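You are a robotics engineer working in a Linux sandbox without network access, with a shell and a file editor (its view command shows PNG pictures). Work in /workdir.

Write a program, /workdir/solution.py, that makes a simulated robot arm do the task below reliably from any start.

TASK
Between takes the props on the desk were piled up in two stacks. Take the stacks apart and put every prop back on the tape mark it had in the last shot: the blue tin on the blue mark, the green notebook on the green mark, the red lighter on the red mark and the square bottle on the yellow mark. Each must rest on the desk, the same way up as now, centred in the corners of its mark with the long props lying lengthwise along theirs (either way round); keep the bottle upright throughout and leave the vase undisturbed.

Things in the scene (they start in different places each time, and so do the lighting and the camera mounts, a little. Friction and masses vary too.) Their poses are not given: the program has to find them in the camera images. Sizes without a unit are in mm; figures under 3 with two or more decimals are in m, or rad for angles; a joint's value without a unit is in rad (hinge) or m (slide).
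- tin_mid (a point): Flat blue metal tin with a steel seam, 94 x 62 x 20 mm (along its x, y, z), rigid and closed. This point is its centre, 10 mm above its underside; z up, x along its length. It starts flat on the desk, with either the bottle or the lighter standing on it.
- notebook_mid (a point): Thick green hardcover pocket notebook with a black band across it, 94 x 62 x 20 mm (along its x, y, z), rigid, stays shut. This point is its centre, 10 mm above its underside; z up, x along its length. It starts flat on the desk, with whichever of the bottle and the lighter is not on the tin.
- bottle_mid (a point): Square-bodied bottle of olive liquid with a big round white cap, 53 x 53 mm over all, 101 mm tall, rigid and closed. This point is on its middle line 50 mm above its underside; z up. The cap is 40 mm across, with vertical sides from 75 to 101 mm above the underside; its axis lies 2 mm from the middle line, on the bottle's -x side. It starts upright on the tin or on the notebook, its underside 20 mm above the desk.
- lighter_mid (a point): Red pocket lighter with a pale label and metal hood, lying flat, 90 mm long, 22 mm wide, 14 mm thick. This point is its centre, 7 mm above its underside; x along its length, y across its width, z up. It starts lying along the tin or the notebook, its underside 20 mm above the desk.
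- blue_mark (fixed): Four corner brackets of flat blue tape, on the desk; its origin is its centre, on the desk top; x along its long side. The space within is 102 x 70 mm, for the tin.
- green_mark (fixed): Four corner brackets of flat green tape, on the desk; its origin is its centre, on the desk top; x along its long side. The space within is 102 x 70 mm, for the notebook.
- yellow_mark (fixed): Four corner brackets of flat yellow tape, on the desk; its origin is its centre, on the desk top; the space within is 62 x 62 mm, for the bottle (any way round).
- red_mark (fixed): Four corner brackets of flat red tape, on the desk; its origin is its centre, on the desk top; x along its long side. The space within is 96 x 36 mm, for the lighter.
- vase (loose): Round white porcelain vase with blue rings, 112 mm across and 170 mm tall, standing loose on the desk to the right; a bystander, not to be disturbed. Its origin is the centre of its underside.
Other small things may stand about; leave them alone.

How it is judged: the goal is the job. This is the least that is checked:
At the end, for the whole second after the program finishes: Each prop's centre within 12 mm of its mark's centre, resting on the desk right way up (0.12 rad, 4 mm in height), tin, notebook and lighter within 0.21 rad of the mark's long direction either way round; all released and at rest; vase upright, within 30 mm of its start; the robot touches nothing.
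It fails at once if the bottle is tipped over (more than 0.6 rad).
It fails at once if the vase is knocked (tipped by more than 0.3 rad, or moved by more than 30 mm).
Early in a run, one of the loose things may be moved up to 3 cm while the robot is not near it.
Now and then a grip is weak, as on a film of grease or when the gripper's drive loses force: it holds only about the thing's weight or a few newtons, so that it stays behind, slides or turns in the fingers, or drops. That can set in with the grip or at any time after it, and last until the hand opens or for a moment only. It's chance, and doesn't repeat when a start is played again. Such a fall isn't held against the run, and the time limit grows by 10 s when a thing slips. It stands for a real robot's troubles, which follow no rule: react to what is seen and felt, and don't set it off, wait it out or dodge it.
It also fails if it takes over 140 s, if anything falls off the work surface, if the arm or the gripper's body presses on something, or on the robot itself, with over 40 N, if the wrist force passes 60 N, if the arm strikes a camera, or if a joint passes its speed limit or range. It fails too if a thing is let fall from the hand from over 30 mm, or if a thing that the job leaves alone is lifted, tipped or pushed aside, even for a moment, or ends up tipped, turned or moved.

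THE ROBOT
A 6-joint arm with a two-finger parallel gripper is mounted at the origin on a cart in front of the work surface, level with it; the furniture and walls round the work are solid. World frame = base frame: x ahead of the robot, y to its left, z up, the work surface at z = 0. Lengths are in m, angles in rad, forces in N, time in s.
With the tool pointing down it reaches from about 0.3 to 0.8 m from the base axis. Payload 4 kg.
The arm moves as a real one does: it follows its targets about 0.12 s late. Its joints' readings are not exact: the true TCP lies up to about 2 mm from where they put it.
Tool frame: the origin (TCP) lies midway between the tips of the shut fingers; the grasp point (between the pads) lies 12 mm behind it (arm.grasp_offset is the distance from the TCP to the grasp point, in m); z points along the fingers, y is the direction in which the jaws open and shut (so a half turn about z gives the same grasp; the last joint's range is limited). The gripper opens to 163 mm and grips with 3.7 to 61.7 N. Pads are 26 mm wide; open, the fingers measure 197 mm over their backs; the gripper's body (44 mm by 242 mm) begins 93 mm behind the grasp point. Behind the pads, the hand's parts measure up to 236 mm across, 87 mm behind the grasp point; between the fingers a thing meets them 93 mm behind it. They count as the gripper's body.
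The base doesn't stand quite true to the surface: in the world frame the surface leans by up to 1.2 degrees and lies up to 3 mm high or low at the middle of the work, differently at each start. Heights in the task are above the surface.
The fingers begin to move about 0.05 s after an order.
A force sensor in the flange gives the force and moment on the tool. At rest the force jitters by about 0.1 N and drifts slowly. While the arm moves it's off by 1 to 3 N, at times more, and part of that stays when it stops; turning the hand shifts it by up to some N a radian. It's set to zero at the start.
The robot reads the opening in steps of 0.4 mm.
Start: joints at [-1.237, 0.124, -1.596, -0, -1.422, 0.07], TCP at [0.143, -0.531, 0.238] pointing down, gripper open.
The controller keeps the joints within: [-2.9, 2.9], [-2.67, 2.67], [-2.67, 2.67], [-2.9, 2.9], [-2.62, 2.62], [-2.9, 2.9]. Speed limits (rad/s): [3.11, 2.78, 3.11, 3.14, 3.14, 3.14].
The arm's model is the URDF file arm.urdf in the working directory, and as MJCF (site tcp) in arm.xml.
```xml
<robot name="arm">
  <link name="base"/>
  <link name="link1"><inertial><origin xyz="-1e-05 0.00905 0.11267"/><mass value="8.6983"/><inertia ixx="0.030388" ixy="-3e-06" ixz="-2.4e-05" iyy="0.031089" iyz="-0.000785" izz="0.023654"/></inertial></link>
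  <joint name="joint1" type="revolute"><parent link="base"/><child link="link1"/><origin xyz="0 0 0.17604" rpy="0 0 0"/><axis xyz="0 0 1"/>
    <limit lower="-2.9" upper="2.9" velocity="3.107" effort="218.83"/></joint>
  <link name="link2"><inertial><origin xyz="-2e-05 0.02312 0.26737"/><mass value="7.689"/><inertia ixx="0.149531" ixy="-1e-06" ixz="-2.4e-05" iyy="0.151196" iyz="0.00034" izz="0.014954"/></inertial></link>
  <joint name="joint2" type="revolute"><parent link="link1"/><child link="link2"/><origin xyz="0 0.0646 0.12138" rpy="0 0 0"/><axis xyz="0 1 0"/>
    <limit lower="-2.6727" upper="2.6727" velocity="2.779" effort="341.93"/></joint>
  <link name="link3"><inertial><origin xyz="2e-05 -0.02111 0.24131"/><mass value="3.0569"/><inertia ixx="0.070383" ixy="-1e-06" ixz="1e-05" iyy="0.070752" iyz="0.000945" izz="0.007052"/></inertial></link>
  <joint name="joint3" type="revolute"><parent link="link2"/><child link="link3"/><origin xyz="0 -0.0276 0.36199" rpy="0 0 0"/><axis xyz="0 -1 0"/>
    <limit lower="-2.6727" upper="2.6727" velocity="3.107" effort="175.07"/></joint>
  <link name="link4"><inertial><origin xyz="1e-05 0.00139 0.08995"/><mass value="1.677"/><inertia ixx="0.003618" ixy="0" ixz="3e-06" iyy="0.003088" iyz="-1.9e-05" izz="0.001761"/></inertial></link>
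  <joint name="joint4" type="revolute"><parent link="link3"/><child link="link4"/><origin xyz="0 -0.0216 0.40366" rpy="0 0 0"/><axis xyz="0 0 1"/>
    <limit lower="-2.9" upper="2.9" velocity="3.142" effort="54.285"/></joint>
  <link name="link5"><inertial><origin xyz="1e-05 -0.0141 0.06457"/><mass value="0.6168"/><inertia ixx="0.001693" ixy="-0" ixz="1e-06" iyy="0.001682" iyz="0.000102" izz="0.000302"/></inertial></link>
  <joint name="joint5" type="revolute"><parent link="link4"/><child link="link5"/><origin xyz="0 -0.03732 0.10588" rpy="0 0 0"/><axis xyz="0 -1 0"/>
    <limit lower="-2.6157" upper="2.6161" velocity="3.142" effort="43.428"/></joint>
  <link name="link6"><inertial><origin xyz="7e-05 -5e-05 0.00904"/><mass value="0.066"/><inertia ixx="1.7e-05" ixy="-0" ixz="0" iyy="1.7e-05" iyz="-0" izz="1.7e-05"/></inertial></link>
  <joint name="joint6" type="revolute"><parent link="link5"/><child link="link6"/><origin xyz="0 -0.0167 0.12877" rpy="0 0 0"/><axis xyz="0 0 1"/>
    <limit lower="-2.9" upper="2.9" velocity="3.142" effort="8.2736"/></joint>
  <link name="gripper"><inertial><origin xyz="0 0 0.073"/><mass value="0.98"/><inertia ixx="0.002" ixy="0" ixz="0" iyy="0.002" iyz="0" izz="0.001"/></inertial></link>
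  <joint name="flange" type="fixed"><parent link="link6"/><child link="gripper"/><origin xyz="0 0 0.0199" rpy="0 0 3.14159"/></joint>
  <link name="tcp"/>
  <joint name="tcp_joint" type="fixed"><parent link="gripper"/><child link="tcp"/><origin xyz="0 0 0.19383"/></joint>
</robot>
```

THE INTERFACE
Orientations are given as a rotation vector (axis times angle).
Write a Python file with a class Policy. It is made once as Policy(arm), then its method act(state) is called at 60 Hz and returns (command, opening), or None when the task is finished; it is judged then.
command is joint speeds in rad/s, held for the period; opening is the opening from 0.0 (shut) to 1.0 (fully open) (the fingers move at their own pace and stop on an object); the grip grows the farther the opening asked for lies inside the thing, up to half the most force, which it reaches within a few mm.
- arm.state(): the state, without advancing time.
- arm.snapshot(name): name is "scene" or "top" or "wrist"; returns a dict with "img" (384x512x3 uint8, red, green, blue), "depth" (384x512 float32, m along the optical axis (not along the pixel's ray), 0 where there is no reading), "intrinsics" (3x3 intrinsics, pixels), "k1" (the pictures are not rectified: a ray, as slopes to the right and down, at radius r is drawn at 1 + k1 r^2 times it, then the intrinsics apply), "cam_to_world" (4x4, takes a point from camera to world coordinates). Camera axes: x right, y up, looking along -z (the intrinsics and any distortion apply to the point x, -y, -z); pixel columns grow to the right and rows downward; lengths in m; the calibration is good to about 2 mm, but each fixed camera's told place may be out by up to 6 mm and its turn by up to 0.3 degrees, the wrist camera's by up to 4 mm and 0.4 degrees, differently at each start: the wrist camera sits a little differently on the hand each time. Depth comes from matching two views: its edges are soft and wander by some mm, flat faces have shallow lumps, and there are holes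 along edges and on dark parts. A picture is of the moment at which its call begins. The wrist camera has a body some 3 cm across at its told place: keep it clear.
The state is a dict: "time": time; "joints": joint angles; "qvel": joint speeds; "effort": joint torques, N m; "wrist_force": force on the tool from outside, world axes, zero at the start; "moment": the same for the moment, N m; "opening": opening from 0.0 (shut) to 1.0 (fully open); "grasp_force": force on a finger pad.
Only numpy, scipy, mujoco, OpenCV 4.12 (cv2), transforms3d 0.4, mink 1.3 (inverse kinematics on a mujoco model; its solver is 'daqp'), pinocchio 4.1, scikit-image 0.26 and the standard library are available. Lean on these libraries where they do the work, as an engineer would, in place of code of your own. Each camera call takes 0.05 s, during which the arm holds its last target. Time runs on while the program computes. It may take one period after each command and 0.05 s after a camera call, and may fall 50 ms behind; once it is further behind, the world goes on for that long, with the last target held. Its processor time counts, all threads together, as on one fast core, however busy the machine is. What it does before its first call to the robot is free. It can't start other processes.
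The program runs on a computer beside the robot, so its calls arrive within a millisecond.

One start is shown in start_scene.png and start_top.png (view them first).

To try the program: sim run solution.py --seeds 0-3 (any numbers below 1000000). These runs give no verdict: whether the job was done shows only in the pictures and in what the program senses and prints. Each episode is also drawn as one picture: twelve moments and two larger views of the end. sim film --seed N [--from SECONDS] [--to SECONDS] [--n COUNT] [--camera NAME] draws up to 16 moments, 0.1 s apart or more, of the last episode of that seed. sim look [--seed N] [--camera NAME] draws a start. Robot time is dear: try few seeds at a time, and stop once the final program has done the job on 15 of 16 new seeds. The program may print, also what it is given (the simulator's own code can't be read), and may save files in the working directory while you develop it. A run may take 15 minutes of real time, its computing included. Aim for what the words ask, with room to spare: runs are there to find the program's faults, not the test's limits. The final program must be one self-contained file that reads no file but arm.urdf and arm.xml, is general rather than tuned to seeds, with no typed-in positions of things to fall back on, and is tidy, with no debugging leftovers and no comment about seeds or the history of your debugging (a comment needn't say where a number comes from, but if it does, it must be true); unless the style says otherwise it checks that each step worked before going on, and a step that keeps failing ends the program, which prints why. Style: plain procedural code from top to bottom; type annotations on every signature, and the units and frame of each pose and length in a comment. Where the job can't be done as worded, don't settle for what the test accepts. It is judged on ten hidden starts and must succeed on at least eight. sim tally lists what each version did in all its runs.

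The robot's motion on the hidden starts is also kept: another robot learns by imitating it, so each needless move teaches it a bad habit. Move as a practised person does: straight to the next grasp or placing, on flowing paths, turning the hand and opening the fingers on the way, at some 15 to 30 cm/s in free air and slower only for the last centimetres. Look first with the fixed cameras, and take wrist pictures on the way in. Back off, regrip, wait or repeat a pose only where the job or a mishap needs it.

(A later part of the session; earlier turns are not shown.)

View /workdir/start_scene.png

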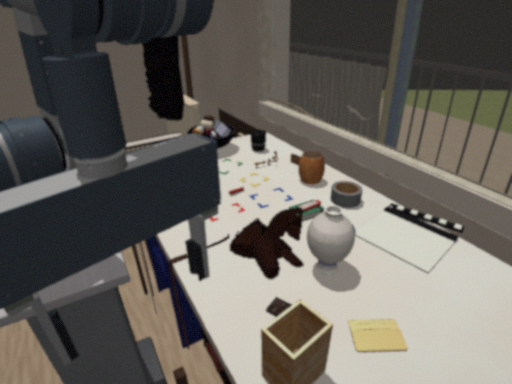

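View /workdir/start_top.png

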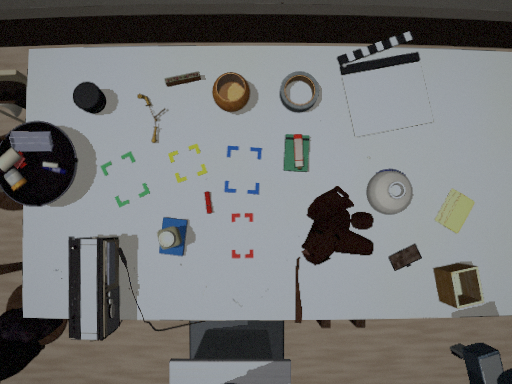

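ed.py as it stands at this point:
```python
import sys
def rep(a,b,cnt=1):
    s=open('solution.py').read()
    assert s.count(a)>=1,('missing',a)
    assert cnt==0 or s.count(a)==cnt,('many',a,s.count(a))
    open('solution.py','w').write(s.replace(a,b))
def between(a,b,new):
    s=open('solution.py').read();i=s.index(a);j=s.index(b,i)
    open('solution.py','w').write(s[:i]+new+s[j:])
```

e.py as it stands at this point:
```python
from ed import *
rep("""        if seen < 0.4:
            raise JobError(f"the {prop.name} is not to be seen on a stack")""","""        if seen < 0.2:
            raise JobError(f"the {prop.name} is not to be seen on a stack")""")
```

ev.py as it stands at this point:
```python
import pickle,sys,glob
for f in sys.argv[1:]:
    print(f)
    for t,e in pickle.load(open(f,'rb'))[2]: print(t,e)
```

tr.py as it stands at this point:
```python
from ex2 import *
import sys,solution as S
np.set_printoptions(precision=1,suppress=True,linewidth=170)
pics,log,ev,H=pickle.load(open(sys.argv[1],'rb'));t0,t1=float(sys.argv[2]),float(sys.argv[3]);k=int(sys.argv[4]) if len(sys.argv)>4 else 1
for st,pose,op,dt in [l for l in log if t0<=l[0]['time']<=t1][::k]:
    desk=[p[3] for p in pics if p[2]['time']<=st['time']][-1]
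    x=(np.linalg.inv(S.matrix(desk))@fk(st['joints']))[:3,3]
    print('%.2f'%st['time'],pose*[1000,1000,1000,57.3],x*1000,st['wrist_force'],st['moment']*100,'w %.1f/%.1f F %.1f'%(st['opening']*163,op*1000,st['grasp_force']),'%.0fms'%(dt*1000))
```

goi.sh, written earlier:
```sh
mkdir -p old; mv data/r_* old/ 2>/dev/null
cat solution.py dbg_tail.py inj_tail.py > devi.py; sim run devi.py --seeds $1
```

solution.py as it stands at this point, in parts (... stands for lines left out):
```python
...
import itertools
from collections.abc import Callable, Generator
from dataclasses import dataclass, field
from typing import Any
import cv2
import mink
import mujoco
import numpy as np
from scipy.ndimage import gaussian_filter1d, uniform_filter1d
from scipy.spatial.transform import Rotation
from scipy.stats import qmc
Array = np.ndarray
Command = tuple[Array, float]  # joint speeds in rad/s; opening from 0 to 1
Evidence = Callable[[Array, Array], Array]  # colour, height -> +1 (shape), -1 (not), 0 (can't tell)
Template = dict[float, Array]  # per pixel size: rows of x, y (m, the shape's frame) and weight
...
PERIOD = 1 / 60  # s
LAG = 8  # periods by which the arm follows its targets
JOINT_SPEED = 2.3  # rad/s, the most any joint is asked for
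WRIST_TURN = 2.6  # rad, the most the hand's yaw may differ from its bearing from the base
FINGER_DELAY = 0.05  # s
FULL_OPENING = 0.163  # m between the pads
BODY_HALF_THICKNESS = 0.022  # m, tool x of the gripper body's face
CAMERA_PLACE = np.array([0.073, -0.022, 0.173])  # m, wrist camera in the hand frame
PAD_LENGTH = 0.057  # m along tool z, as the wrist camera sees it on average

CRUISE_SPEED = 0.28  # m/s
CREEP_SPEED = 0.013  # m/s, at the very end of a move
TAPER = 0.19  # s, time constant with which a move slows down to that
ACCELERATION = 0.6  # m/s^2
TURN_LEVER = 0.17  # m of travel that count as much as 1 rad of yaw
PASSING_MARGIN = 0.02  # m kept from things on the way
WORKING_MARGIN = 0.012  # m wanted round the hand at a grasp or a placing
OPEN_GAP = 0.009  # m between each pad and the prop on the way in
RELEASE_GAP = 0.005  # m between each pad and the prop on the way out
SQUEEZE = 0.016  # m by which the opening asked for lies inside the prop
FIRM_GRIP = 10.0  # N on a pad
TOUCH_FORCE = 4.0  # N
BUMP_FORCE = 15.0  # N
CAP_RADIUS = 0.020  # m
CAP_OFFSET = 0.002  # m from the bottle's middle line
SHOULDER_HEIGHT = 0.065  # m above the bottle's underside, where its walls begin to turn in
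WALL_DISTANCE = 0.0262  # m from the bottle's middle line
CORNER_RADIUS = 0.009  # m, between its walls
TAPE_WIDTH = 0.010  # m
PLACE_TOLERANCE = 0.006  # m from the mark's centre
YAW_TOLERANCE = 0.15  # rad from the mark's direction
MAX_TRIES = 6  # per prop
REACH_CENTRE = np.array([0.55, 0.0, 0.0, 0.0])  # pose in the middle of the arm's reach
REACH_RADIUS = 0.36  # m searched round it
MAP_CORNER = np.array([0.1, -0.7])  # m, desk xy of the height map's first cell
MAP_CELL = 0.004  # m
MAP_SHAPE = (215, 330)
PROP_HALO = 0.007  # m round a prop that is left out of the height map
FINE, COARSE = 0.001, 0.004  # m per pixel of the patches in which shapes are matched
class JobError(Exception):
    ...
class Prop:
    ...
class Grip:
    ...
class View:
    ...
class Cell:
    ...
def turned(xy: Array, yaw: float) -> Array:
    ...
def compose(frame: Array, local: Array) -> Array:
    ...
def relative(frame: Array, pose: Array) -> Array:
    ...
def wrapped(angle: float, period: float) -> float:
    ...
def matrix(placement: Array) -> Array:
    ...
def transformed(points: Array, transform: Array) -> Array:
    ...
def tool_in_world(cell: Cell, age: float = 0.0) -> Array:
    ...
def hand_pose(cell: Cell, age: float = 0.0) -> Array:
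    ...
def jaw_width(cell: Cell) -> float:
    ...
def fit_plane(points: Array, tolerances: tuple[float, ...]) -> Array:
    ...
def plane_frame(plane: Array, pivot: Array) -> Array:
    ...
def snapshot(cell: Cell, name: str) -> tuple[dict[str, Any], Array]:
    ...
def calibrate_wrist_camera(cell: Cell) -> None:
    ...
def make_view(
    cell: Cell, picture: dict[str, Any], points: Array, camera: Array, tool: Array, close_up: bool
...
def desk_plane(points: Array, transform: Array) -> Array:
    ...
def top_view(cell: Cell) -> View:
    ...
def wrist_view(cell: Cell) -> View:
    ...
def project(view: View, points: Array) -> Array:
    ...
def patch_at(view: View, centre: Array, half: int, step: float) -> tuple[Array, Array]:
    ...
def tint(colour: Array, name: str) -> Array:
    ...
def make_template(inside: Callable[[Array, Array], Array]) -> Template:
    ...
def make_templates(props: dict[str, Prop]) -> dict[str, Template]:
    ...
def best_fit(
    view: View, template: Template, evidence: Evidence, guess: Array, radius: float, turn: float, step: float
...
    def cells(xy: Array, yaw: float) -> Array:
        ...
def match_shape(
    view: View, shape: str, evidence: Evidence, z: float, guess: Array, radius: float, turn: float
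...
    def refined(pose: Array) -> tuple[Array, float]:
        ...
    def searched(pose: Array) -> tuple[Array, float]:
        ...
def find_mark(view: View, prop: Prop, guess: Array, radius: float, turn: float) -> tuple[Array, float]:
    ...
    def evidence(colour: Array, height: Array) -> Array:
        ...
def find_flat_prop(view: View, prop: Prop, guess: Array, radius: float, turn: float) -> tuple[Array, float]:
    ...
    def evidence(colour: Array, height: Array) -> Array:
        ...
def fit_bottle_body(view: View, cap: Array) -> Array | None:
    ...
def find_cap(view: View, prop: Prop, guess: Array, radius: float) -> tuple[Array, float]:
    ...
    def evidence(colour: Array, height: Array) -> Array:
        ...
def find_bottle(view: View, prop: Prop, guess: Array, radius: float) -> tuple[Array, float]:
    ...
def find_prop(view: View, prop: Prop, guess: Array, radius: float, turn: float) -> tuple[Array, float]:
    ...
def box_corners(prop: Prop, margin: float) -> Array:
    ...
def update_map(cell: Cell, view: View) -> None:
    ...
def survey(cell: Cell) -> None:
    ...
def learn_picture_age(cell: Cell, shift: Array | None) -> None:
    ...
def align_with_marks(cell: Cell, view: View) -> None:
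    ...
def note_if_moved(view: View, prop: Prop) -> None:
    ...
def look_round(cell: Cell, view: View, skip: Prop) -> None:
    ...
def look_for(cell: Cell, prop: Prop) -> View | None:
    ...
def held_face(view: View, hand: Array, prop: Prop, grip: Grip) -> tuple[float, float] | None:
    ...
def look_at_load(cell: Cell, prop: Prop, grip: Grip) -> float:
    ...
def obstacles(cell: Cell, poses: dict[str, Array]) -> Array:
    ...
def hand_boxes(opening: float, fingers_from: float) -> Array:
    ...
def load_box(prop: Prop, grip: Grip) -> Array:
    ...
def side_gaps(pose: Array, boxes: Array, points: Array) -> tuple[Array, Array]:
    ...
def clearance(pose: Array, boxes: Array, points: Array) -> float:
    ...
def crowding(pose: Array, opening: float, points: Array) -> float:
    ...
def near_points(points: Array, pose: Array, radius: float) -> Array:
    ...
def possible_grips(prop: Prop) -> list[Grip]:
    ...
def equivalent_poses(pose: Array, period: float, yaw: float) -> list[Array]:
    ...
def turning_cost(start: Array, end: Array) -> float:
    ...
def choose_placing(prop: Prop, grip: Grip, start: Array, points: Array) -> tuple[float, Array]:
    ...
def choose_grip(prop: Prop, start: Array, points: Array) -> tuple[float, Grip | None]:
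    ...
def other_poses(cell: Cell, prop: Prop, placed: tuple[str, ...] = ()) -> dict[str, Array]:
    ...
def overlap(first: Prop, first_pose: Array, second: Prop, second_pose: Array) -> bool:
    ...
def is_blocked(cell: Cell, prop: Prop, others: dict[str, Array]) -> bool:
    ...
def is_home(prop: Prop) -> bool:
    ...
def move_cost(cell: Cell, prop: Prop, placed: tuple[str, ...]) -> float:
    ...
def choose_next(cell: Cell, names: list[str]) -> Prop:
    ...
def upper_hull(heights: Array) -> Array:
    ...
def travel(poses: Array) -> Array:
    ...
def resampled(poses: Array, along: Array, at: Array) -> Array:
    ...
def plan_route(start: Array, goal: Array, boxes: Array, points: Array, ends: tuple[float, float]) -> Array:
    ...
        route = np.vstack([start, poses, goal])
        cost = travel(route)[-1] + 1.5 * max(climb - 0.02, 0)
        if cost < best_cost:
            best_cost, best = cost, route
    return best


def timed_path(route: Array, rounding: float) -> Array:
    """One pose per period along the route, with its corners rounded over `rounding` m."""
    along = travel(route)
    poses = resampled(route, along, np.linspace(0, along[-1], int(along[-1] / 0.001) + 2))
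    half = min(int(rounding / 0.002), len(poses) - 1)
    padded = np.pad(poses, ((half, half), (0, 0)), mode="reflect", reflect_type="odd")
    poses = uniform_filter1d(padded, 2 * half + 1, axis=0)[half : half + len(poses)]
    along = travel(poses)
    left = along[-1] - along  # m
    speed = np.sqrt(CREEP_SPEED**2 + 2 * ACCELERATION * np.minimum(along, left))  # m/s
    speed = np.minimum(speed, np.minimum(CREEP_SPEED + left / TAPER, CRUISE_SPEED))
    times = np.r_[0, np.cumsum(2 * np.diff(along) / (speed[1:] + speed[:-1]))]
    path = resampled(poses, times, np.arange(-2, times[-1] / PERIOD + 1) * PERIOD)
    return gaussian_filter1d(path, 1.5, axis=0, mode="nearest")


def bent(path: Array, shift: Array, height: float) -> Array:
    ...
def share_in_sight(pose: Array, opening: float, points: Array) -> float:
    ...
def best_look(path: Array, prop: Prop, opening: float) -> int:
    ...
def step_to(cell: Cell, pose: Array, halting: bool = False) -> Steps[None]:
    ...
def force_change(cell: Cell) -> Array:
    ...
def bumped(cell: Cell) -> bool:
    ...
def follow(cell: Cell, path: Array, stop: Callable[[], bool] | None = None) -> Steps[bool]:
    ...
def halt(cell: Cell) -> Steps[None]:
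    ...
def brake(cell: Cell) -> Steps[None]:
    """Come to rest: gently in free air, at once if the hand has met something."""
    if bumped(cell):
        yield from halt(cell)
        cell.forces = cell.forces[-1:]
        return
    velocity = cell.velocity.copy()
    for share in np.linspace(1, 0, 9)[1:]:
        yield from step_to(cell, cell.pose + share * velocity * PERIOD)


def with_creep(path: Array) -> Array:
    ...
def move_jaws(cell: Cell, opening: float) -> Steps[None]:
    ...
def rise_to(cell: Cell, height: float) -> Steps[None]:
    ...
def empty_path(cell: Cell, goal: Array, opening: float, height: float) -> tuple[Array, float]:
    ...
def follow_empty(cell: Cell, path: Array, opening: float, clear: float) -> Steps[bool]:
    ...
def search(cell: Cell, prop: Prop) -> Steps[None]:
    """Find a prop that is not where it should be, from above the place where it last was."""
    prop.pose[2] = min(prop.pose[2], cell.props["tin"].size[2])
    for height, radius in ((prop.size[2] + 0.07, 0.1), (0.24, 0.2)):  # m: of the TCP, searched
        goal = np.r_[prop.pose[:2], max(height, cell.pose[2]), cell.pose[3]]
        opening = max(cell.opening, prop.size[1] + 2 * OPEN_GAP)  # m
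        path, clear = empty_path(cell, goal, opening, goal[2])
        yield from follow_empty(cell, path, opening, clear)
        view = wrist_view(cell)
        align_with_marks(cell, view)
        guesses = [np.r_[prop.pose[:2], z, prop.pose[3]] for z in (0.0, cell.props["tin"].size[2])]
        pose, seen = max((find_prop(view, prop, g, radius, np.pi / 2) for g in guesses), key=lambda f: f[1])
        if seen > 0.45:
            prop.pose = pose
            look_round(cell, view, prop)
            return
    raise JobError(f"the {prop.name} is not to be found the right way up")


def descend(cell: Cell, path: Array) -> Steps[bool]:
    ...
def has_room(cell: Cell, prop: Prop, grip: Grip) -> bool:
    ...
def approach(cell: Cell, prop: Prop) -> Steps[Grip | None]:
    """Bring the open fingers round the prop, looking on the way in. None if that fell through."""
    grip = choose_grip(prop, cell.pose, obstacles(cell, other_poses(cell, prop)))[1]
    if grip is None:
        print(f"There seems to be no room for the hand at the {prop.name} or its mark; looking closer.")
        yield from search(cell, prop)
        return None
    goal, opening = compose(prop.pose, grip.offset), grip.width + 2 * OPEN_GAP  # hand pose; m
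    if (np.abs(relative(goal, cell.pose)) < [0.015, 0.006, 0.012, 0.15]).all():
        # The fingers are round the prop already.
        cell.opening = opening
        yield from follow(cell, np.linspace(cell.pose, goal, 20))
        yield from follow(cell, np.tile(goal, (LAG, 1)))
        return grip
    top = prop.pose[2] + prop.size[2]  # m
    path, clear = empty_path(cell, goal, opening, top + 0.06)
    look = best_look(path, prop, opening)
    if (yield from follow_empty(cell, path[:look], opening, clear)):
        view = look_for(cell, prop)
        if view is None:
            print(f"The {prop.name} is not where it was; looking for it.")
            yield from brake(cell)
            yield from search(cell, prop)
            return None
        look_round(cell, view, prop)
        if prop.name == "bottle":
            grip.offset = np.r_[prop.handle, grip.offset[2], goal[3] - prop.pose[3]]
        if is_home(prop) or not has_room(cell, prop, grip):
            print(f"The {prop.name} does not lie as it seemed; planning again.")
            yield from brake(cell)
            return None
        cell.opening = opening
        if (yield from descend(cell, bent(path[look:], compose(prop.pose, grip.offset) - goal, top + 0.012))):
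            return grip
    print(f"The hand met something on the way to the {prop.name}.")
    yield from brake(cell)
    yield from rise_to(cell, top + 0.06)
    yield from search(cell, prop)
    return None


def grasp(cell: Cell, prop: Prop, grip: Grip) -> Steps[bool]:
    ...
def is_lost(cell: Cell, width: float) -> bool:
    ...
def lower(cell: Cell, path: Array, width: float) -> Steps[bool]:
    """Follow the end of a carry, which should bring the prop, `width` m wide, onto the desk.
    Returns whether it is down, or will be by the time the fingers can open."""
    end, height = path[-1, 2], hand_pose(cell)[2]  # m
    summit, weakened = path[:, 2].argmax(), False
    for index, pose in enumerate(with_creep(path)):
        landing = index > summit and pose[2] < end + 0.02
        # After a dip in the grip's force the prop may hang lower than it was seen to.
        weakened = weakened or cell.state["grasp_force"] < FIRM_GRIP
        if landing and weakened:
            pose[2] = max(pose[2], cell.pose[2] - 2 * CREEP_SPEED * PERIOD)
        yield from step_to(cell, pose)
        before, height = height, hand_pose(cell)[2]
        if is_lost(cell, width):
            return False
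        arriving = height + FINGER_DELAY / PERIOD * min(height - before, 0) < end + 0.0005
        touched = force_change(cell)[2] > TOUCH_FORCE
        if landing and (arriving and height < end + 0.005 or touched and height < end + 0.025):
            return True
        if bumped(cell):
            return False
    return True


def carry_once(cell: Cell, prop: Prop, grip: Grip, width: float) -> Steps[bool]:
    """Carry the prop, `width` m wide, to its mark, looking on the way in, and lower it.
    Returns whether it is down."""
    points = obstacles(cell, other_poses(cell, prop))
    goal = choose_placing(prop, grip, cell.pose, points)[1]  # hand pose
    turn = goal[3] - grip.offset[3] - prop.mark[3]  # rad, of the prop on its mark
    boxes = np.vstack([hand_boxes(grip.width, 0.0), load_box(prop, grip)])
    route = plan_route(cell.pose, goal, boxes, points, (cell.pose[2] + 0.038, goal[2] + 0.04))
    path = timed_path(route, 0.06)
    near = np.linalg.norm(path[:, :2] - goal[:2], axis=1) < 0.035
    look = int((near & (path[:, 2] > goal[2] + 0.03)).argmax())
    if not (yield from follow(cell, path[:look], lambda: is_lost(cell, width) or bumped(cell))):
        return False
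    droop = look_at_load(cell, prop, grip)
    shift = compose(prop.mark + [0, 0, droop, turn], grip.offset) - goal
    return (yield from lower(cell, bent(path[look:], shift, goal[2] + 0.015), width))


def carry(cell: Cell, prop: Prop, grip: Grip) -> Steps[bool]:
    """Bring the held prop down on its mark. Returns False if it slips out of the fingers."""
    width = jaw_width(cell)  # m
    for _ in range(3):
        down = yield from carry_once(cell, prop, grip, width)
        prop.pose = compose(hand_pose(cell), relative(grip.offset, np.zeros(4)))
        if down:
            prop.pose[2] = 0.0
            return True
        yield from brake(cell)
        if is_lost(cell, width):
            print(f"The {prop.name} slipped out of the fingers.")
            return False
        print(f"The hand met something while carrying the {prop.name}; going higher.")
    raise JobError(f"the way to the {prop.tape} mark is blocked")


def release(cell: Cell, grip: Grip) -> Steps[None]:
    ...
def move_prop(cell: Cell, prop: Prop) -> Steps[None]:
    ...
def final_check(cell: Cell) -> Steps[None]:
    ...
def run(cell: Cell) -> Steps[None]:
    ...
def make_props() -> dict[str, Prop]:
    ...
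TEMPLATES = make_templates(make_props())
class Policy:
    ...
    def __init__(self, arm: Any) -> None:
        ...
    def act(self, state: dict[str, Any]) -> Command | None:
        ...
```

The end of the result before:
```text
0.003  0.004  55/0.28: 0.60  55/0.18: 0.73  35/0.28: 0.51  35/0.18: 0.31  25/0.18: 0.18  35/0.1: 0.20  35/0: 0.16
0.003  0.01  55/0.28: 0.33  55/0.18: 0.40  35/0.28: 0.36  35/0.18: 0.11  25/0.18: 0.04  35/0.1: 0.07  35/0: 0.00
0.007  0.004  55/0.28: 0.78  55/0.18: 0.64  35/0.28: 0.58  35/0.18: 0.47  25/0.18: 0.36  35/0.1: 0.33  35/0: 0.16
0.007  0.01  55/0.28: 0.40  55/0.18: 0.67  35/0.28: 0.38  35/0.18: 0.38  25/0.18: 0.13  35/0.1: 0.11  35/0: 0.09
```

```bash
cd /workdir && cat > e.py <<'EOF'
from ed import *
rep("CRUISE_SPEED = 0.28  # m/s\n","CRUISE_SPEED = 0.28  # m/s\nBOTTLE_SPEED = 0.2  # m/s, with the bottle in hand\n")
rep('''def timed_path(route: Array, rounding: float) -> Array:
    """One pose per period along the route, with its corners rounded over `rounding` m."""''','''def timed_path(route: Array, rounding: float, cruise: float = CRUISE_SPEED) -> Array:
    """One pose per period along the route, at up to `cruise` m/s and with its corners rounded
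    over `rounding` m."""''')
rep("left / TAPER, CRUISE_SPEED))","left / TAPER, cruise))")
rep('''    route = plan_route(cell.pose, goal, boxes, points, (cell.pose[2] + 0.038, goal[2] + 0.04))
    path = timed_path(route, 0.06)
''','''    # The bottle topples easily, so it is carried lower and more gently.
    lift, cruise = (0.028, BOTTLE_SPEED) if prop.name == "bottle" else (0.04, CRUISE_SPEED)  # m, m/s
    route = plan_route(cell.pose, goal, boxes, points, (cell.pose[2] + lift, goal[2] + lift))
    path = timed_path(route, 1.5 * lift, cruise)
''')
rep("(path[:, 2] > goal[2] + 0.03)).argmax())","(path[:, 2] > goal[2] + 0.75 * lift)).argmax())")
rep("bent(path[look:], shift, goal[2] + 0.015), width))","bent(path[look:], shift, goal[2] + 0.375 * lift), width))")
EOF
python e.py; cp inj_tail.py inj_drop.py; cat > inj_tail.py <<'EOF'

_N=[]
_l2=look_at_load
def look_at_load(cell,prop,grip):
    d=_l2(cell,prop,grip)
    if prop.name not in _N:
        _N.append(prop.name);grip.offset=grip.offset+[.008,0,0,0];print('INJ bias',prop.name)
    return d
_pg=possible_grips
def possible_grips(prop):
    g=_pg(prop)
    return g[-1:] if prop.name=='lighter' else g
EOF
sh goi.sh 31,37
```

```text
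seed 31: ran (15.42 s)
  peaks (forces smoothed over 0.04 s; joint_speed as a share of its limit): {'wrist_N': 20.57, 'joint_speed': 0.3}
  printed:
    [4.97] INJ bias lighter
    [5.95] The lighter is not square on its mark; placing it again.
    [6.73] The grip on the lighter is poor; taking it again.
    [11.48] INJ bias bottle
    [12.55] The bottle is not square on its mark; placing it again.
    [13.88] The bottle slipped out of the fingers.
    [14.02] Stopping: the bottle is not to be found the right way up.
    data/r_1799220324.850.pkl
    final tin [4.8, 289.5, 0.0, -26.8] notebook [7.6, 160.7, 0.0, 3.9] lighter [7.5, 1.2, 0.0, 0.9] bottle [6.1, 3.2, 18.5, -0.0]
seed 37: ran (28.65 s, 0.12 s of it while the program computed)
  peaks (forces smoothed over 0.04 s; joint_speed as a share of its limit): {'wrist_N': 3.01, 'joint_speed': 0.48}
  printed:
    [5.37] INJ bias bottle
    [6.27] The bottle is not square on its mark; placing it again.
    [11.13] INJ bias notebook
    [12.22] The notebook is not square on its mark; placing it again.
    [17.37] INJ bias lighter
    [18.43] The lighter is not square on its mark; placing it again.
    [23.58] INJ bias tin
    [24.6] The tin is not square on its mark; placing it again.
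    [27.3] All four props are on their marks.
    data/r_1799220360.159.pkl
    final tin [-0.2, 0.2, 0.0, -0.0] notebook [0.4, -0.3, 0.0, -0.5] lighter [-0.3, 4.4, 0.0, -1.7] bottle [-1.0, -0.5, 0.0, 1.7]
seed 31 drawn, picture: /workdir/pics/film_43_31.png
seed 37 drawn, picture: /workdir/pics/film_43_37.png
2 run
```

```bash
cd /workdir && python ev.py data/r_1799220324.850.pkl; python tr.py data/r_1799220324.850.pkl 5.7 7.0 2; echo;  python tr.py data/r_1799220324.850.pkl 12.3 14.1 2; sim film --seed 31 --from 12.4 --to 14.6 --n 12 --camera wrist
```

View /workdir/pics/film_43_31.png

```text
data/r_1799220324.850.pkl
0.0    find tin [657.5, 265.1, 0.0, -1.8] d [107.5, 265.1, 0.0, -1.8] seen 0.50 tomark 
0.0    find notebook [496.2, 127.2, 0.0, -16.7] d [-53.8, 127.2, 0.0, -16.7] seen 0.55 tomark 
0.0    find bottle [651.3, 267.6, 20.0, -1.8] d [-6.1, 2.5, 0.0, 0.0] seen 1.00 tomark 
0.0    find lighter [495.9, 125.8, 20.0, -18.0] d [-0.3, -1.4, 0.0, -1.3] seen 0.89 tomark 
2.9    find lighter [495.9, 123.9, 18.7, -17.7] d [-0.0, -1.9, -1.3, 0.3] seen 0.89 tomark 
2.9    find notebook [497.2, 128.4, 0.0, -16.7] d [1.0, 1.1, 0.0, 0.0] seen 0.49 tomark 
3.92    find lighter [496.3, 124.9, 19.0, -17.6] d [0.4, 1.0, 0.4, 0.1] seen 0.90 tomark 
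4.1 grasp lighter True w 89.2 F 30.9 [-0.0, -0.8, 4.8, -90.0] rel [-0.6, -0.8, 4.8, -90.1]
4.97 load lighter [-0.0, -0.8, 4.8, -90.0] [0.0, 0.2, 0.3, 0.0] droop 1.0 age 0.0 desk [-6.9 -0.9 -2.1]
4.97 INJ bias lighter
5.78 release hand-z minus grip-z 3.2 target -0.2 dF [0.7 0.1 0.2] F 30.8 track [0.7, 0.0, 3.5, 0.0]
5.95    find lighter [675.2, 119.1, 0.0, 6.4] d [8.6, 1.1, 0.0, 0.9] seen 0.85 tomark [9.4, 1.2, 0.0, 0.9]
5.95    find notebook [498.7, 127.1, 0.0, -17.4] d [2.5, -0.1, 0.0, -0.7] seen 0.42 tomark 
5.95 The lighter is not square on its mark; placing it again.
6.52    find lighter [673.8, 119.1, 0.0, 5.6] d [-1.4, 0.0, 0.0, -0.8] seen 0.90 tomark [8.0, 1.2, 0.0, 0.1]
6.73 The grip on the lighter is poor; taking it again.
6.98 grasp lighter False w 106.1 F 0.1 [0.0, 0.0, 5.0, -90.0] rel [3.3, 0.1, 9.6, -89.3]
6.98    find lighter [673.4, 119.2, 0.0, 6.4] d [-0.5, 0.0, 0.0, 0.8] seen 0.82 tomark [7.5, 1.2, 0.0, 0.9]
6.98    find notebook [498.6, 127.0, 0.0, -17.4] d [2.4, -0.2, 0.0, -0.7] seen 0.37 tomark 
8.05    find bottle [647.9, 267.8, 20.0, 20.1] d [-3.4, 0.2, 0.0, 21.9] seen 0.89 tomark 
8.05    find tin [654.7, 265.8, 0.0, -1.2] d [-2.8, 0.7, 0.0, 0.5] seen 0.47 tomark 
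8.05    find notebook [496.2, 126.3, 0.0, -16.4] d [-0.0, -0.9, 0.0, 0.3] seen 0.97 tomark 
8.05    find lighter [669.4, 118.7, 0.0, 6.2] d [-3.9, -0.5, 0.0, -0.2] seen 0.70 tomark [3.6, 0.7, 0.0, 0.7]
9.03    find bottle [650.4, 269.0, 20.0, 19.7] d [2.5, 1.2, 0.0, -0.4] seen 0.88 tomark 
9.2 grasp bottle True w 39.7 F 30.8 [-1.5, -1.9, 79.7, -81.5] rel [-2.1, -2.0, 79.7, -81.5]
11.48 load bottle [-1.5, -1.9, 79.7, -81.5] [0.3, -0.1, 1.8, 0.1] droop 0.2 age 0.0 desk [-6.1 -1.  -1.5]
11.48 INJ bias bottle
12.38 release hand-z minus grip-z 1.0 target -2.5 dF [ 0.4 -0.  -0.3] F 30.8 track [0.3, -0.2, 3.5, -0.0]
12.55    find bottle [709.4, -159.0, 0.0, 18.3] d [9.2, 3.2, 0.0, 0.1] seen 0.88 tomark [9.5, 3.0, 0.0, 0.1]
12.55 The bottle is not square on its mark; placing it again.
13.12    find bottle [709.0, -159.3, 0.0, 17.6] d [-0.5, -0.2, 0.0, -0.7] seen 0.86 tomark [9.0, 2.8, 0.0, -0.6]
13.28 grasp bottle True w 39.7 F 30.7 [-1.3, -1.9, 80.0, -88.9] rel [-1.8, -1.9, 80.0, -88.9]
13.28 load bottle [-1.3, -1.9, 80.0, -88.9] [-0.4, -0.2, 1.7, -0.7] droop 0.2 age 0.0 desk [-6.7 -1.4 -1.4]
13.88 The bottle slipped out of the fingers.
13.95    find bottle [705.4, -161.1, 0.0, 18.2] d [-0.7, -2.2, 0.0, 0.0] seen 0.38 tomark [5.4, 1.0, 0.0, -0.0]
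14.02    find bottle [705.7, -161.3, 0.0, 18.2] d [-0.4, -2.4, 0.0, 0.0] seen 0.39 tomark [5.7, 0.7, 0.0, -0.0]
14.02 Stopping: the bottle is not to be found the right way up.
5.70 [673.9 118.1   5.8 -84.5] [674.7 118.5  11.7] [ 0.4 -0.2  0.7] [ 1.1  0.9 -0.1] w 88.9/74.0 F 30.9 2ms
5.73 [673.9 118.1   5.3 -84.5] [674.4 118.3  10.4] [ 0.3 -0.4  1.1] [-0.   1.2 -0.4] w 88.9/74.0 F 30.8 2ms
5.77 [673.9 118.1   4.9 -84.5] [674.  118.2   9. ] [ 0.9 -0.5  0.5] [-0.8  2.2 -1.3] w 88.9/74.0 F 30.9 4ms
5.80 [674.3 118.1   7.2 -84.5] [673.6 118.    7.6] [0.9 0.3 0.6] [-0.3  1.1 -0.7] w 88.9/100.0 F 30.8 0ms
5.83 [674.6 118.2   8.4 -84.5] [673.1 117.9   6.2] [ 0.9 -0.1 -0.3] [-0.   0.7 -1.9] w 88.9/100.0 F 30.8 0ms
5.87 [674.6 118.2   8.4 -84.5] [672.7 117.7   5.4] [ 0.3 -0.6 -0.5] [-1.6  2.6 -1.4] w 91.3/100.0 F 0.0 1ms
5.90 [674.6 118.2   8.4 -84.5] [672.6 117.7   5.2] [ 0.3 -0.4 -0.4] [-1.   3.3 -1.2] w 95.2/100.0 F 0.0 0ms
5.93 [674.6 118.2   8.4 -84.5] [672.7 117.7   5.2] [ 0.5 -0.1  0.4] [-0.1 -0.5 -1.1] w 97.7/100.0 F 0.0 0ms
6.02 [674.6 118.2   8.2 -84.4] [672.9 117.6   5.3] [ 0.2 -0.4 -0.3] [-1.3  2.1 -0. ] w 99.4/108.0 F 0.0 1ms
6.05 [674.7 118.3   7.8 -84.3] [672.7 117.6   5.3] [ 0.5 -0.2 -0.5] [-1.5  2.1 -1.5] w 99.8/108.0 F 0.0 1ms
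6.08 [674.8 118.4   7.5 -84.2] [672.6 117.6   5.5] [ 0.4 -0.1 -0.9] [-1.4  2.2 -0.5] w 102.2/108.0 F 0.0 0ms
6.12 [674.8 118.5   7.1 -84.1] [672.8 117.6   5.7] [ 0.5 -0.2 -1.2] [-1.8  3.  -0.7] w 105.0/108.0 F 0.0 1ms
6.15 [674.9 118.6   6.8 -84.1] [673.3 117.7   6.2] [ 0.3 -0.3 -0.9] [-2.2  2.7 -0.3] w 106.4/108.0 F 0.0 0ms
6.18 [675.  118.7   6.4 -84. ] [673.8 117.9   6.6] [-0.2 -0.7 -1.4] [-2.7  2.7  0.7] w 107.1/108.0 F 0.0 0ms
6.22 [675.  118.8   6.1 -83.9] [674.4 118.    7.1] [ 0.2 -0.5 -0.5] [-2.4  2.2  0.5] w 107.5/108.0 F 0.0 0ms
6.25 [675.1 118.9   5.7 -83.8] [675.  118.1   7.5] [ 0.3 -0.1 -0.6] [-1.2  1.3  0.4] w 107.9/108.0 F 0.0 0ms
6.28 [675.2 119.    5.4 -83.7] [675.5 118.3   7.9] [ 0.6 -0.5 -0.9] [-2.2  2.   0.3] w 107.9/108.0 F 0.0 0ms
6.32 [675.2 119.1   5.  -83.6] [675.9 118.3   8.2] [-0.4 -0.7 -0.5] [-2.   1.3  0.3] w 107.9/108.0 F 0.0 1ms
6.35 [675.2 119.1   5.  -83.6] [676.1 118.4   8.4] [-0.1 -0.4 -0.7] [-1.2  1.5  0.3] w 107.9/108.0 F 0.0 0ms
6.38 [675.2 119.1   5.  -83.6] [676.2 118.4   8.5] [-0.5  0.1 -0.6] [-1.5  2.4  1.1] w 107.9/108.0 F 0.0 0ms
6.42 [675.2 119.1   5.  -83.6] [676.3 118.4   8.5] [-0.1  0.2 -0.3] [-2.2  2.2  0.6] w 107.9/108.0 F 0.0 2ms
6.45 [675.2 119.1   5.  -83.6] [676.2 118.4   8.5] [-0.5 -0.1 -0.3] [-1.5  2.6  0.5] w 107.9/108.0 F 0.0 0ms
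6.48 [675.9 119.3   7.4 -83.7] [676.2 118.4   8.4] [-0.3 -0.1 -0.6] [-2.3  2.5  1. ] w 107.9/74.0 F 0.0 0ms
6.52 [676.3 119.4   8.6 -83.7] [676.2 119.4   8.3] [-0.1  0.1 -0.6] [-1.3  0.7 -0.1] w 107.9/74.0 F 0.0 57ms
6.60 [676.3 119.4   8.6 -83.7] [676.4 119.4   8.3] [-0.3 -0.1 -0.5] [-0.9  2.9 -0.1] w 98.7/74.0 F 0.0 0ms
6.63 [676.3 119.4   8.6 -83.7] [676.9 119.5   8.6] [-0.8 -0.2  0.3] [-1.   8.  -0.4] w 92.7/74.0 F 0.1 0ms
6.67 [676.3 119.4   8.6 -83.7] [677.2 119.6   9. ] [-0.8  0.1  2.8] [-0.2  1.1  0.7] w 86.8/74.0 F 10.1 1ms
6.70 [676.3 119.4   8.6 -83.7] [677.7 119.7   9.5] [ 0.4 -0.7  5.4] [-6.8 -6.9  0.3] w 82.9/74.0 F 38.0 1ms
6.73 [676.3 119.4   8.6 -83.7] [677.7 119.7   9.7] [-0.1 -0.1 -0.5] [-0.7 -0.4  0.1] w 82.9/108.0 F 35.9 0ms
6.77 [676.3 119.4   8.6 -83.7] [677.6 119.7   9.7] [-0.  -0.5 -1.1] [-3.4  2.5 -0.1] w 82.9/108.0 F 35.9 0ms
6.80 [676.3 119.4   8.6 -83.7] [677.4 119.7   9.7] [ 0.1 -0.7 -0.5] [-1.5  2.1 -0.6] w 83.6/108.0 F 0.2 1ms
6.83 [676.3 119.4   8.6 -83.7] [677.4 119.7   9.7] [-0.1 -0.9 -0.7] [-2.1  1.5  0. ] w 87.1/108.0 F 0.1 1ms
6.87 [676.3 119.4   8.6 -83.7] [677.4 119.7   9.7] [ 0.3 -0.8 -0.3] [-1.7 -0.  -0.8] w 92.0/108.0 F 0.1 0ms
6.90 [676.3 119.4   8.6 -83.7] [677.3 119.6   9.7] [ 0.2 -0.7 -0.6] [-2.1  1.3 -0.4] w 98.0/108.0 F 0.1 1ms
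6.93 [676.3 119.4   8.6 -83.7] [677.2 119.6   9.6] [ 0.2 -0.6  0. ] [-1.2  0.8 -0.1] w 102.9/108.0 F 0.1 1ms
6.97 [676.3 119.4   8.6 -83.7] [677.2 119.6   9.6] [-0.  -0.9 -0.2] [-1.2  2.  -0.8] w 105.4/108.0 F 0.1 0ms

12.30 [ 707.  -161.8   79.9  -63.1] [ 707.  -162.    83.9] [ 0.2  0.2 -1.4] [-1.3  2.7  0.2] w 39.7/24.0 F 30.8 0ms
12.33 [ 707.  -161.8   79.4  -63.1] [ 707.1 -162.1   83.7] [-0.4  0.  -1.3] [-0.8  3.   0.4] w 39.7/24.0 F 30.8 2ms
12.37 [ 707.  -161.8   79.   -63.1] [ 707.2 -162.1   83.5] [-0.4  0.1 -0.9] [-1.1  2.1 -0.2] w 39.7/24.0 F 30.8 1ms
12.40 [ 707.2 -161.9   81.3  -63.1] [ 707.3 -162.1   83.3] [-0.4  0.4 -1.3] [-1.2  2.2  0.1] w 39.7/50.0 F 30.8 0ms
12.43 [ 707.3 -162.    82.5  -63.1] [ 707.4 -162.1   82.9] [-0.2  0.5 -0.9] [-0.8  0.2  0.4] w 39.7/50.0 F 30.8 0ms
12.47 [ 707.3 -162.    82.5  -63.1] [ 707.2 -162.1   82.5] [-0.5  0.2 -0.7] [-1.2  2.1  1.2] w 42.2/50.0 F 0.0 0ms
12.50 [ 707.3 -162.    82.5  -63.1] [ 707.2 -162.1   82.3] [-0.4  0.1 -0.8] [-0.9  2.9  1.1] w 45.7/50.0 F 0.0 0ms
12.53 [ 707.3 -162.    82.5  -63.1] [ 707.2 -162.1   82.2] [-0.4 -0.1 -0.4] [-1.1  1.7  1.2] w 47.8/50.0 F 0.0 1ms
12.62 [ 707.4 -161.9   82.4  -63.6] [ 706.7 -161.9   81.3] [-0.3  0.6 -0.4] [-0.7  3.1  0.3] w 49.5/58.0 F 0.0 0ms
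12.65 [ 707.5 -161.7   82.1  -64.5] [ 706.4 -161.8   81.3] [-0.6  0.4 -0.4] [-0.7  2.9  1. ] w 49.9/58.0 F 0.0 0ms
12.68 [ 707.7 -161.6   81.8  -65.4] [ 706.4 -161.8   81.5] [-0.4  0.2 -0.6] [-1.6  3.2  2.1] w 52.0/58.0 F 0.0 0ms
12.72 [ 707.8 -161.4   81.6  -66.3] [ 706.6 -161.8   81.7] [-0.5  0.3 -0.9] [-1.1  2.5  0.3] w 55.2/58.0 F 0.0 0ms
12.75 [ 708.  -161.3   81.3  -67.2] [ 706.9 -161.9   82. ] [-1.1  0.8  0.2] [-0.7  2.7  1.8] w 56.6/58.0 F 0.0 0ms
12.78 [ 708.1 -161.1   81.1  -68.1] [ 707.1 -161.9   82.2] [-0.9 -0.3  0.1] [-1.2  1.5  2.5] w 57.3/58.0 F 0.0 1ms
12.82 [ 708.3 -161.    80.8  -69. ] [ 707.3 -162.    82.2] [-1.   0.1 -0.3] [-0.9  1.2  1.4] w 57.6/58.0 F 0.0 1ms
12.85 [ 708.4 -160.8   80.5  -69.9] [ 707.3 -162.    82. ] [-1.4  0.1 -0.3] [-0.2  1.7  1.5] w 58.0/58.0 F 0.0 0ms
12.88 [ 708.6 -160.7   80.3  -70.8] [ 707.2 -162.    81.8] [-0.8  0.1 -0.1] [-0.   2.7  0.7] w 58.0/58.0 F 0.0 0ms
12.92 [ 708.7 -160.5   80.   -71.7] [ 707.2 -162.    81.5] [-0.8  0.  -0. ] [-0.1  1.6 -0.3] w 58.0/58.0 F 0.0 0ms
12.95 [ 708.7 -160.5   80.   -71.7] [ 707.  -161.9   81.2] [-0.8 -0.1  0.7] [0.4 2.5 1.1] w 58.0/58.0 F 0.0 0ms
12.98 [ 708.7 -160.5   80.   -71.7] [ 706.9 -161.9   80.8] [-0.4 -0.5 -0.2] [-0.6  1.6  0.5] w 58.0/58.0 F 0.0 0ms
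13.02 [ 708.7 -160.5   80.   -71.7] [ 706.8 -161.9   80.5] [-0.8  0.   0.2] [-0.   2.   0.5] w 58.0/58.0 F 0.0 0ms
13.05 [ 708.7 -160.5   80.   -71.7] [ 706.8 -161.9   80.3] [-0.8 -0.1  0.3] [-0.1  2.8  1.5] w 58.0/58.0 F 0.0 1ms
13.08 [ 707.8 -161.2   80.1  -71.3] [ 706.7 -161.9   80.1] [-0.8 -0.   0.4] [0.7 2.1 1. ] w 58.0/24.0 F 0.0 0ms
13.12 [ 707.4 -161.5   80.1  -71.1] [ 707.4 -161.5   79.9] [-1.1 -0.   0.6] [0.7 2.6 1.4] w 58.0/24.0 F 0.0 67ms
13.20 [ 707.4 -161.5   80.1  -71.1] [ 707.6 -161.5   79.9] [-1.3  0.4  0.5] [0.6 2.8 1.5] w 48.8/24.0 F 0.0 1ms
13.23 [ 707.4 -161.5   80.1  -71.1] [ 707.8 -161.6   79.9] [-0.7 -0.2  0.4] [0.6 1.4 1.5] w 42.9/24.0 F 0.0 2ms
13.27 [ 707.4 -161.5   80.1  -71.1] [ 707.9 -161.6   79.9] [-0.9 -0.3  0.5] [-1.3 10.   1.3] w 39.7/24.0 F 30.7 0ms
13.35 [ 707.4 -161.5   80.3  -71.2] [ 707.9 -161.6   80. ] [-0.6  0.1  0.3] [0.7 9.1 0.3] w 39.7/24.0 F 30.7 3ms
13.38 [ 707.3 -161.6   81.1  -71.3] [ 707.9 -161.6   80. ] [-0.8  0.3  0.3] [0.3 8.  1.9] w 39.7/24.0 F 30.7 4ms
13.42 [ 707.3 -161.6   82.6  -71.4] [ 708.  -161.6   80. ] [-0.8  0.1 -0.5] [-0.1  1.2  1.8] w 39.7/24.0 F 30.7 2ms
13.45 [ 707.2 -161.7   84.7  -71.6] [ 708.  -161.6   80.2] [-0.7 -0.4 -0.5] [-0.8  5.4  1.2] w 40.0/24.0 F 17.3 3ms
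13.48 [ 707.1 -161.8   87.5  -71.7] [ 708.  -161.6   80.6] [-0.7  0.  -0.9] [0.2 3.5 1.5] w 40.0/24.0 F 5.5 0ms
13.52 [ 707.  -161.8   90.8  -71.8] [ 708.2 -161.7   81.4] [-0.  -0.4 -0.6] [-0.6  1.9  0.9] w 40.0/24.0 F 2.8 3ms
13.55 [ 706.5 -162.    94.6  -71.8] [ 708.2 -161.6   82.7] [-0.7 -0.3 -0.4] [-2.1 -1.4  1.6] w 40.0/24.0 F 2.4 1ms
13.58 [ 705.4 -162.4   98.6  -71.7] [ 707.5 -161.5   84.5] [ 0.4 -0.  -0.7] [-1.  -4.7 -0.3] w 40.0/24.0 F 2.3 0ms
13.62 [ 703.5 -163.   101.2  -71.6] [ 706.5 -161.2   86.9] [ 0.5  0.7 -0.5] [ 0.  -0.2  0. ] w 40.0/24.0 F 2.3 3ms
13.65 [ 701.4 -163.7  100.7  -71.5] [ 705.6 -161.    89.8] [-0.1  0.1 -1.6] [-2.   1.8  1. ] w 40.0/24.0 F 2.3 4ms
13.68 [ 700.2 -164.1   99.8  -71.4] [ 705.1 -160.9   93.4] [-0.6  1.2 -1.2] [-0.3  2.8  1.3] w 40.0/24.0 F 2.3 0ms
13.72 [ 699.6 -164.3   99.   -71.4] [ 705.2 -161.    97.1] [ 0.1  1.5 -1. ] [ 2.1 -0.6  1.2] w 40.0/24.0 F 2.3 1ms
13.75 [ 699.2 -164.4   98.1  -71.4] [ 705.1 -161.4  100.2] [ 0.6  0.3 -0.4] [-0.9 -1.7  0.8] w 36.5/24.0 F 0.0 3ms
13.78 [ 698.9 -164.5   97.5  -71.3] [ 704.3 -161.8  102.2] [0.8 0.4 1.1] [ 0.4 -0.4  0.9] w 30.2/24.0 F 0.0 1ms
13.82 [ 698.7 -164.6   97.2  -71.3] [ 702.9 -162.2  103. ] [0.1 0.1 0.5] [0.4 2.3 1.7] w 27.1/24.0 F 0.0 0ms
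13.85 [ 698.7 -164.6   97.   -71.3] [ 701.3 -162.6  102.8] [ 0.1  0.9 -0.1] [0.3 3.9 0.1] w 25.6/24.0 F 0.0 0ms
13.88 [ 698.7 -164.6   97.   -71.3] [ 700.  -162.9  101.9] [-0.4 -0.  -0.3] [-0.9  5.2  0. ] w 24.6/24.0 F 0.0 5ms
13.92 [ 698.7 -164.6   97.3  -71.3] [ 699.  -163.2  100.7] [-0.6 -0.3 -1.9] [-2.   5.9  0.2] w 24.2/24.0 F 0.0 0ms
13.95 [ 698.7 -164.6   97.6  -71.3] [ 699.3 -163.5  100.5] [ 0.   4.1 19.6] [105.8 -68.3   9.9] w 24.2/24.0 F 10.8 103ms
14.08 [ 699.2 -164.1   99.5  -71.3] [ 699.5 -163.9  100.4] [ 0.2  4.5 19. ] [112.4 -59.3  11.5] w 23.9/24.0 F 10.1 0ms
picture: /workdir/pics/part_4_31.png
```

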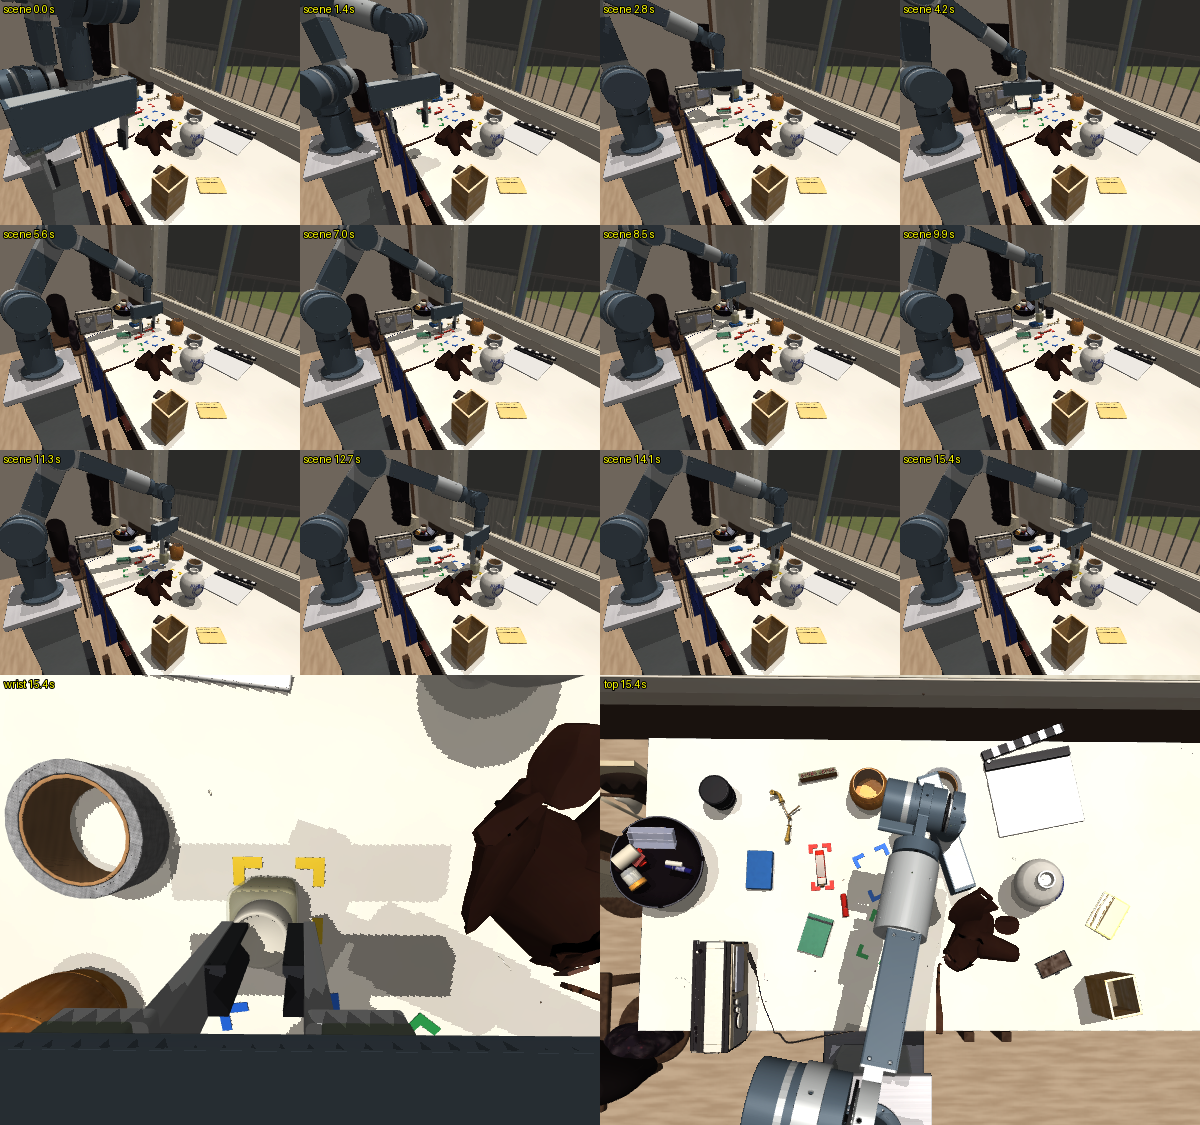

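```bash
cd /workdir && cat > e.py <<'EOF'
from ed import *
rep('''    """Come to rest: gently in free air, at once if the hand has met something."""''','''    """Come to rest no lower than now: gently in free air, at once if the hand has met something."""''')
rep('''    velocity = cell.velocity.copy()
    for share in np.linspace(1, 0, 9)[1:]:
        yield from step_to(cell, cell.pose + share * velocity * PERIOD)
''','''    velocity, floor = cell.velocity.copy(), hand_pose(cell)[2]  # of the hand's pose, per s; m
    velocity[2] = max(velocity[2], 0.0)
    for share in np.linspace(1, 0, 9)[1:]:
        pose = cell.pose + share * velocity * PERIOD
        pose[2] += 0.3 * max(floor - pose[2], 0.0)
        yield from step_to(cell, pose)
''')
rep('''        yield from follow_empty(cell, path, opening, clear)
        view = wrist_view(cell)
''','''        if not (yield from follow_empty(cell, path, opening, clear)):
            yield from brake(cell)
            yield from rise_to(cell, goal[2])
            yield from move_jaws(cell, opening)
        view = wrist_view(cell)
''')
rep('''        yield from follow(cell, np.linspace(cell.pose, goal, 20))
        yield from follow(cell, np.tile(goal, (LAG, 1)))
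        return grip
''','''        yield from follow(cell, np.vstack([np.linspace(cell.pose, goal, 20), np.tile(goal, (LAG, 1))]))
        yield from descend(cell, goal[None])
        return grip
''')
rep('''        yield from brake(cell)
        if is_lost(cell, width):
            print(f"The {prop.name} slipped out of the fingers.")
            return False
        print(f"The hand met something while carrying the {prop.name}; going higher.")
''','''        if is_lost(cell, width):
            print(f"The {prop.name} slipped out of the fingers.")
            cell.opening = grip.width + 2 * OPEN_GAP
            yield from brake(cell)
            return False
        print(f"The hand met something while carrying the {prop.name}; going higher.")
        yield from brake(cell)
''')
EOF
python e.py; cp inj_tail.py inj_bias.py; cat > inj_tail.py <<'EOF'

# stay-behind emulation on the first lift, and again on the re-place
_N=[];_S=[None];_B=[]
_l2=look_at_load
def look_at_load(cell,prop,grip):
    d=_l2(cell,prop,grip)
    if prop.name not in _B and prop.name in('bottle','lighter'):
        _B.append(prop.name);grip.offset=grip.offset+[.009,0,0,0];print('INJ bias',prop.name)
    return d
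_cy=carry
def carry(cell,prop,grip):
    _N.append(prop.name)
    if _N.count(prop.name) in((1,3) if prop.name in('bottle','lighter') else ()):
        _S[0]=(hand_pose(cell)[2]+prop.size[2]-grip.offset[2]-.001,jaw_width(cell),cell.state['time']);print('INJ stay',prop.name)
    r=yield from _cy(cell,prop,grip);_S[0]=None;return r
_P2=Policy
class Policy(_P2):
    def act(s,st):
        if _S[0] and hand_pose(s.cell)[2]>_S[0][0]: _S[0]=None
        if _S[0]: st=dict(st,grasp_force=2.3)
        r=_P2.act(s,st)
        if r is not None and _S[0]: r=(r[0],(_S[0][1]+.0012)/FULL_OPENING)
        return r
EOF
sh goi.sh 31,38
```

```text
seed 31: ran (38.58 s, 0.1 s of it while the program computed)
  peaks (forces smoothed over 0.04 s; joint_speed as a share of its limit): {'wrist_N': 2.52, 'joint_speed': 0.38}
  printed:
    [4.88] INJ stay bottle
    [5.38] The bottle slipped out of the fingers.
    [10.03] INJ bias bottle
    [11.1] The bottle is not square on its mark; placing it again.
    [11.85] INJ stay bottle
    [12.42] The bottle slipped out of the fingers.
    [18.58] INJ stay lighter
    [19.0] The lighter slipped out of the fingers.
    [21.97] INJ bias lighter
    [22.95] The lighter is not square on its mark; placing it again.
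    [23.92] INJ stay lighter
    [24.38] The lighter slipped out of the fingers.
    [37.23] All four props are on their marks.
    data/r_1799220554.369.pkl
    final tin [0.8, 0.0, 0.0, 0.1] notebook [1.1, 1.4, 0.0, -0.1] lighter [0.1, -1.4, 0.0, -0.2] bottle [-0.3, 0.6, 0.0, -0.5]
seed 38: ran (36.08 s, 0.12 s of it while the program computed)
  peaks (forces smoothed over 0.04 s; joint_speed as a share of its limit): {'wrist_N': 2.39, 'joint_speed': 0.28}
  printed:
    [3.87] INJ stay bottle
    [4.37] The bottle slipped out of the fingers.
    [8.05] INJ bias bottle
    [8.9] The bottle is not square on its mark; placing it again.
    [9.65] INJ stay bottle
    [10.2] The bottle slipped out of the fingers.
    [15.72] INJ stay lighter
    [16.12] The lighter slipped out of the fingers.
    [19.07] INJ bias lighter
    [20.05] The lighter is not square on its mark; placing it again.
    [20.98] INJ stay lighter
    [21.45] The lighter slipped out of the fingers.
    [34.73] All four props are on their marks.
    data/r_1799220545.353.pkl
    final tin [0.1, 0.6, 0.0, 0.0] notebook [-0.3, 1.0, 0.0, -0.2] lighter [-0.6, -0.5, 0.0, -0.1] bottle [-2.5, -1.1, 0.0, 0.0]
seed 31 drawn, picture: /workdir/pics/film_45_31.png
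seed 38 drawn, picture: /workdir/pics/film_45_38.png
2 run
```

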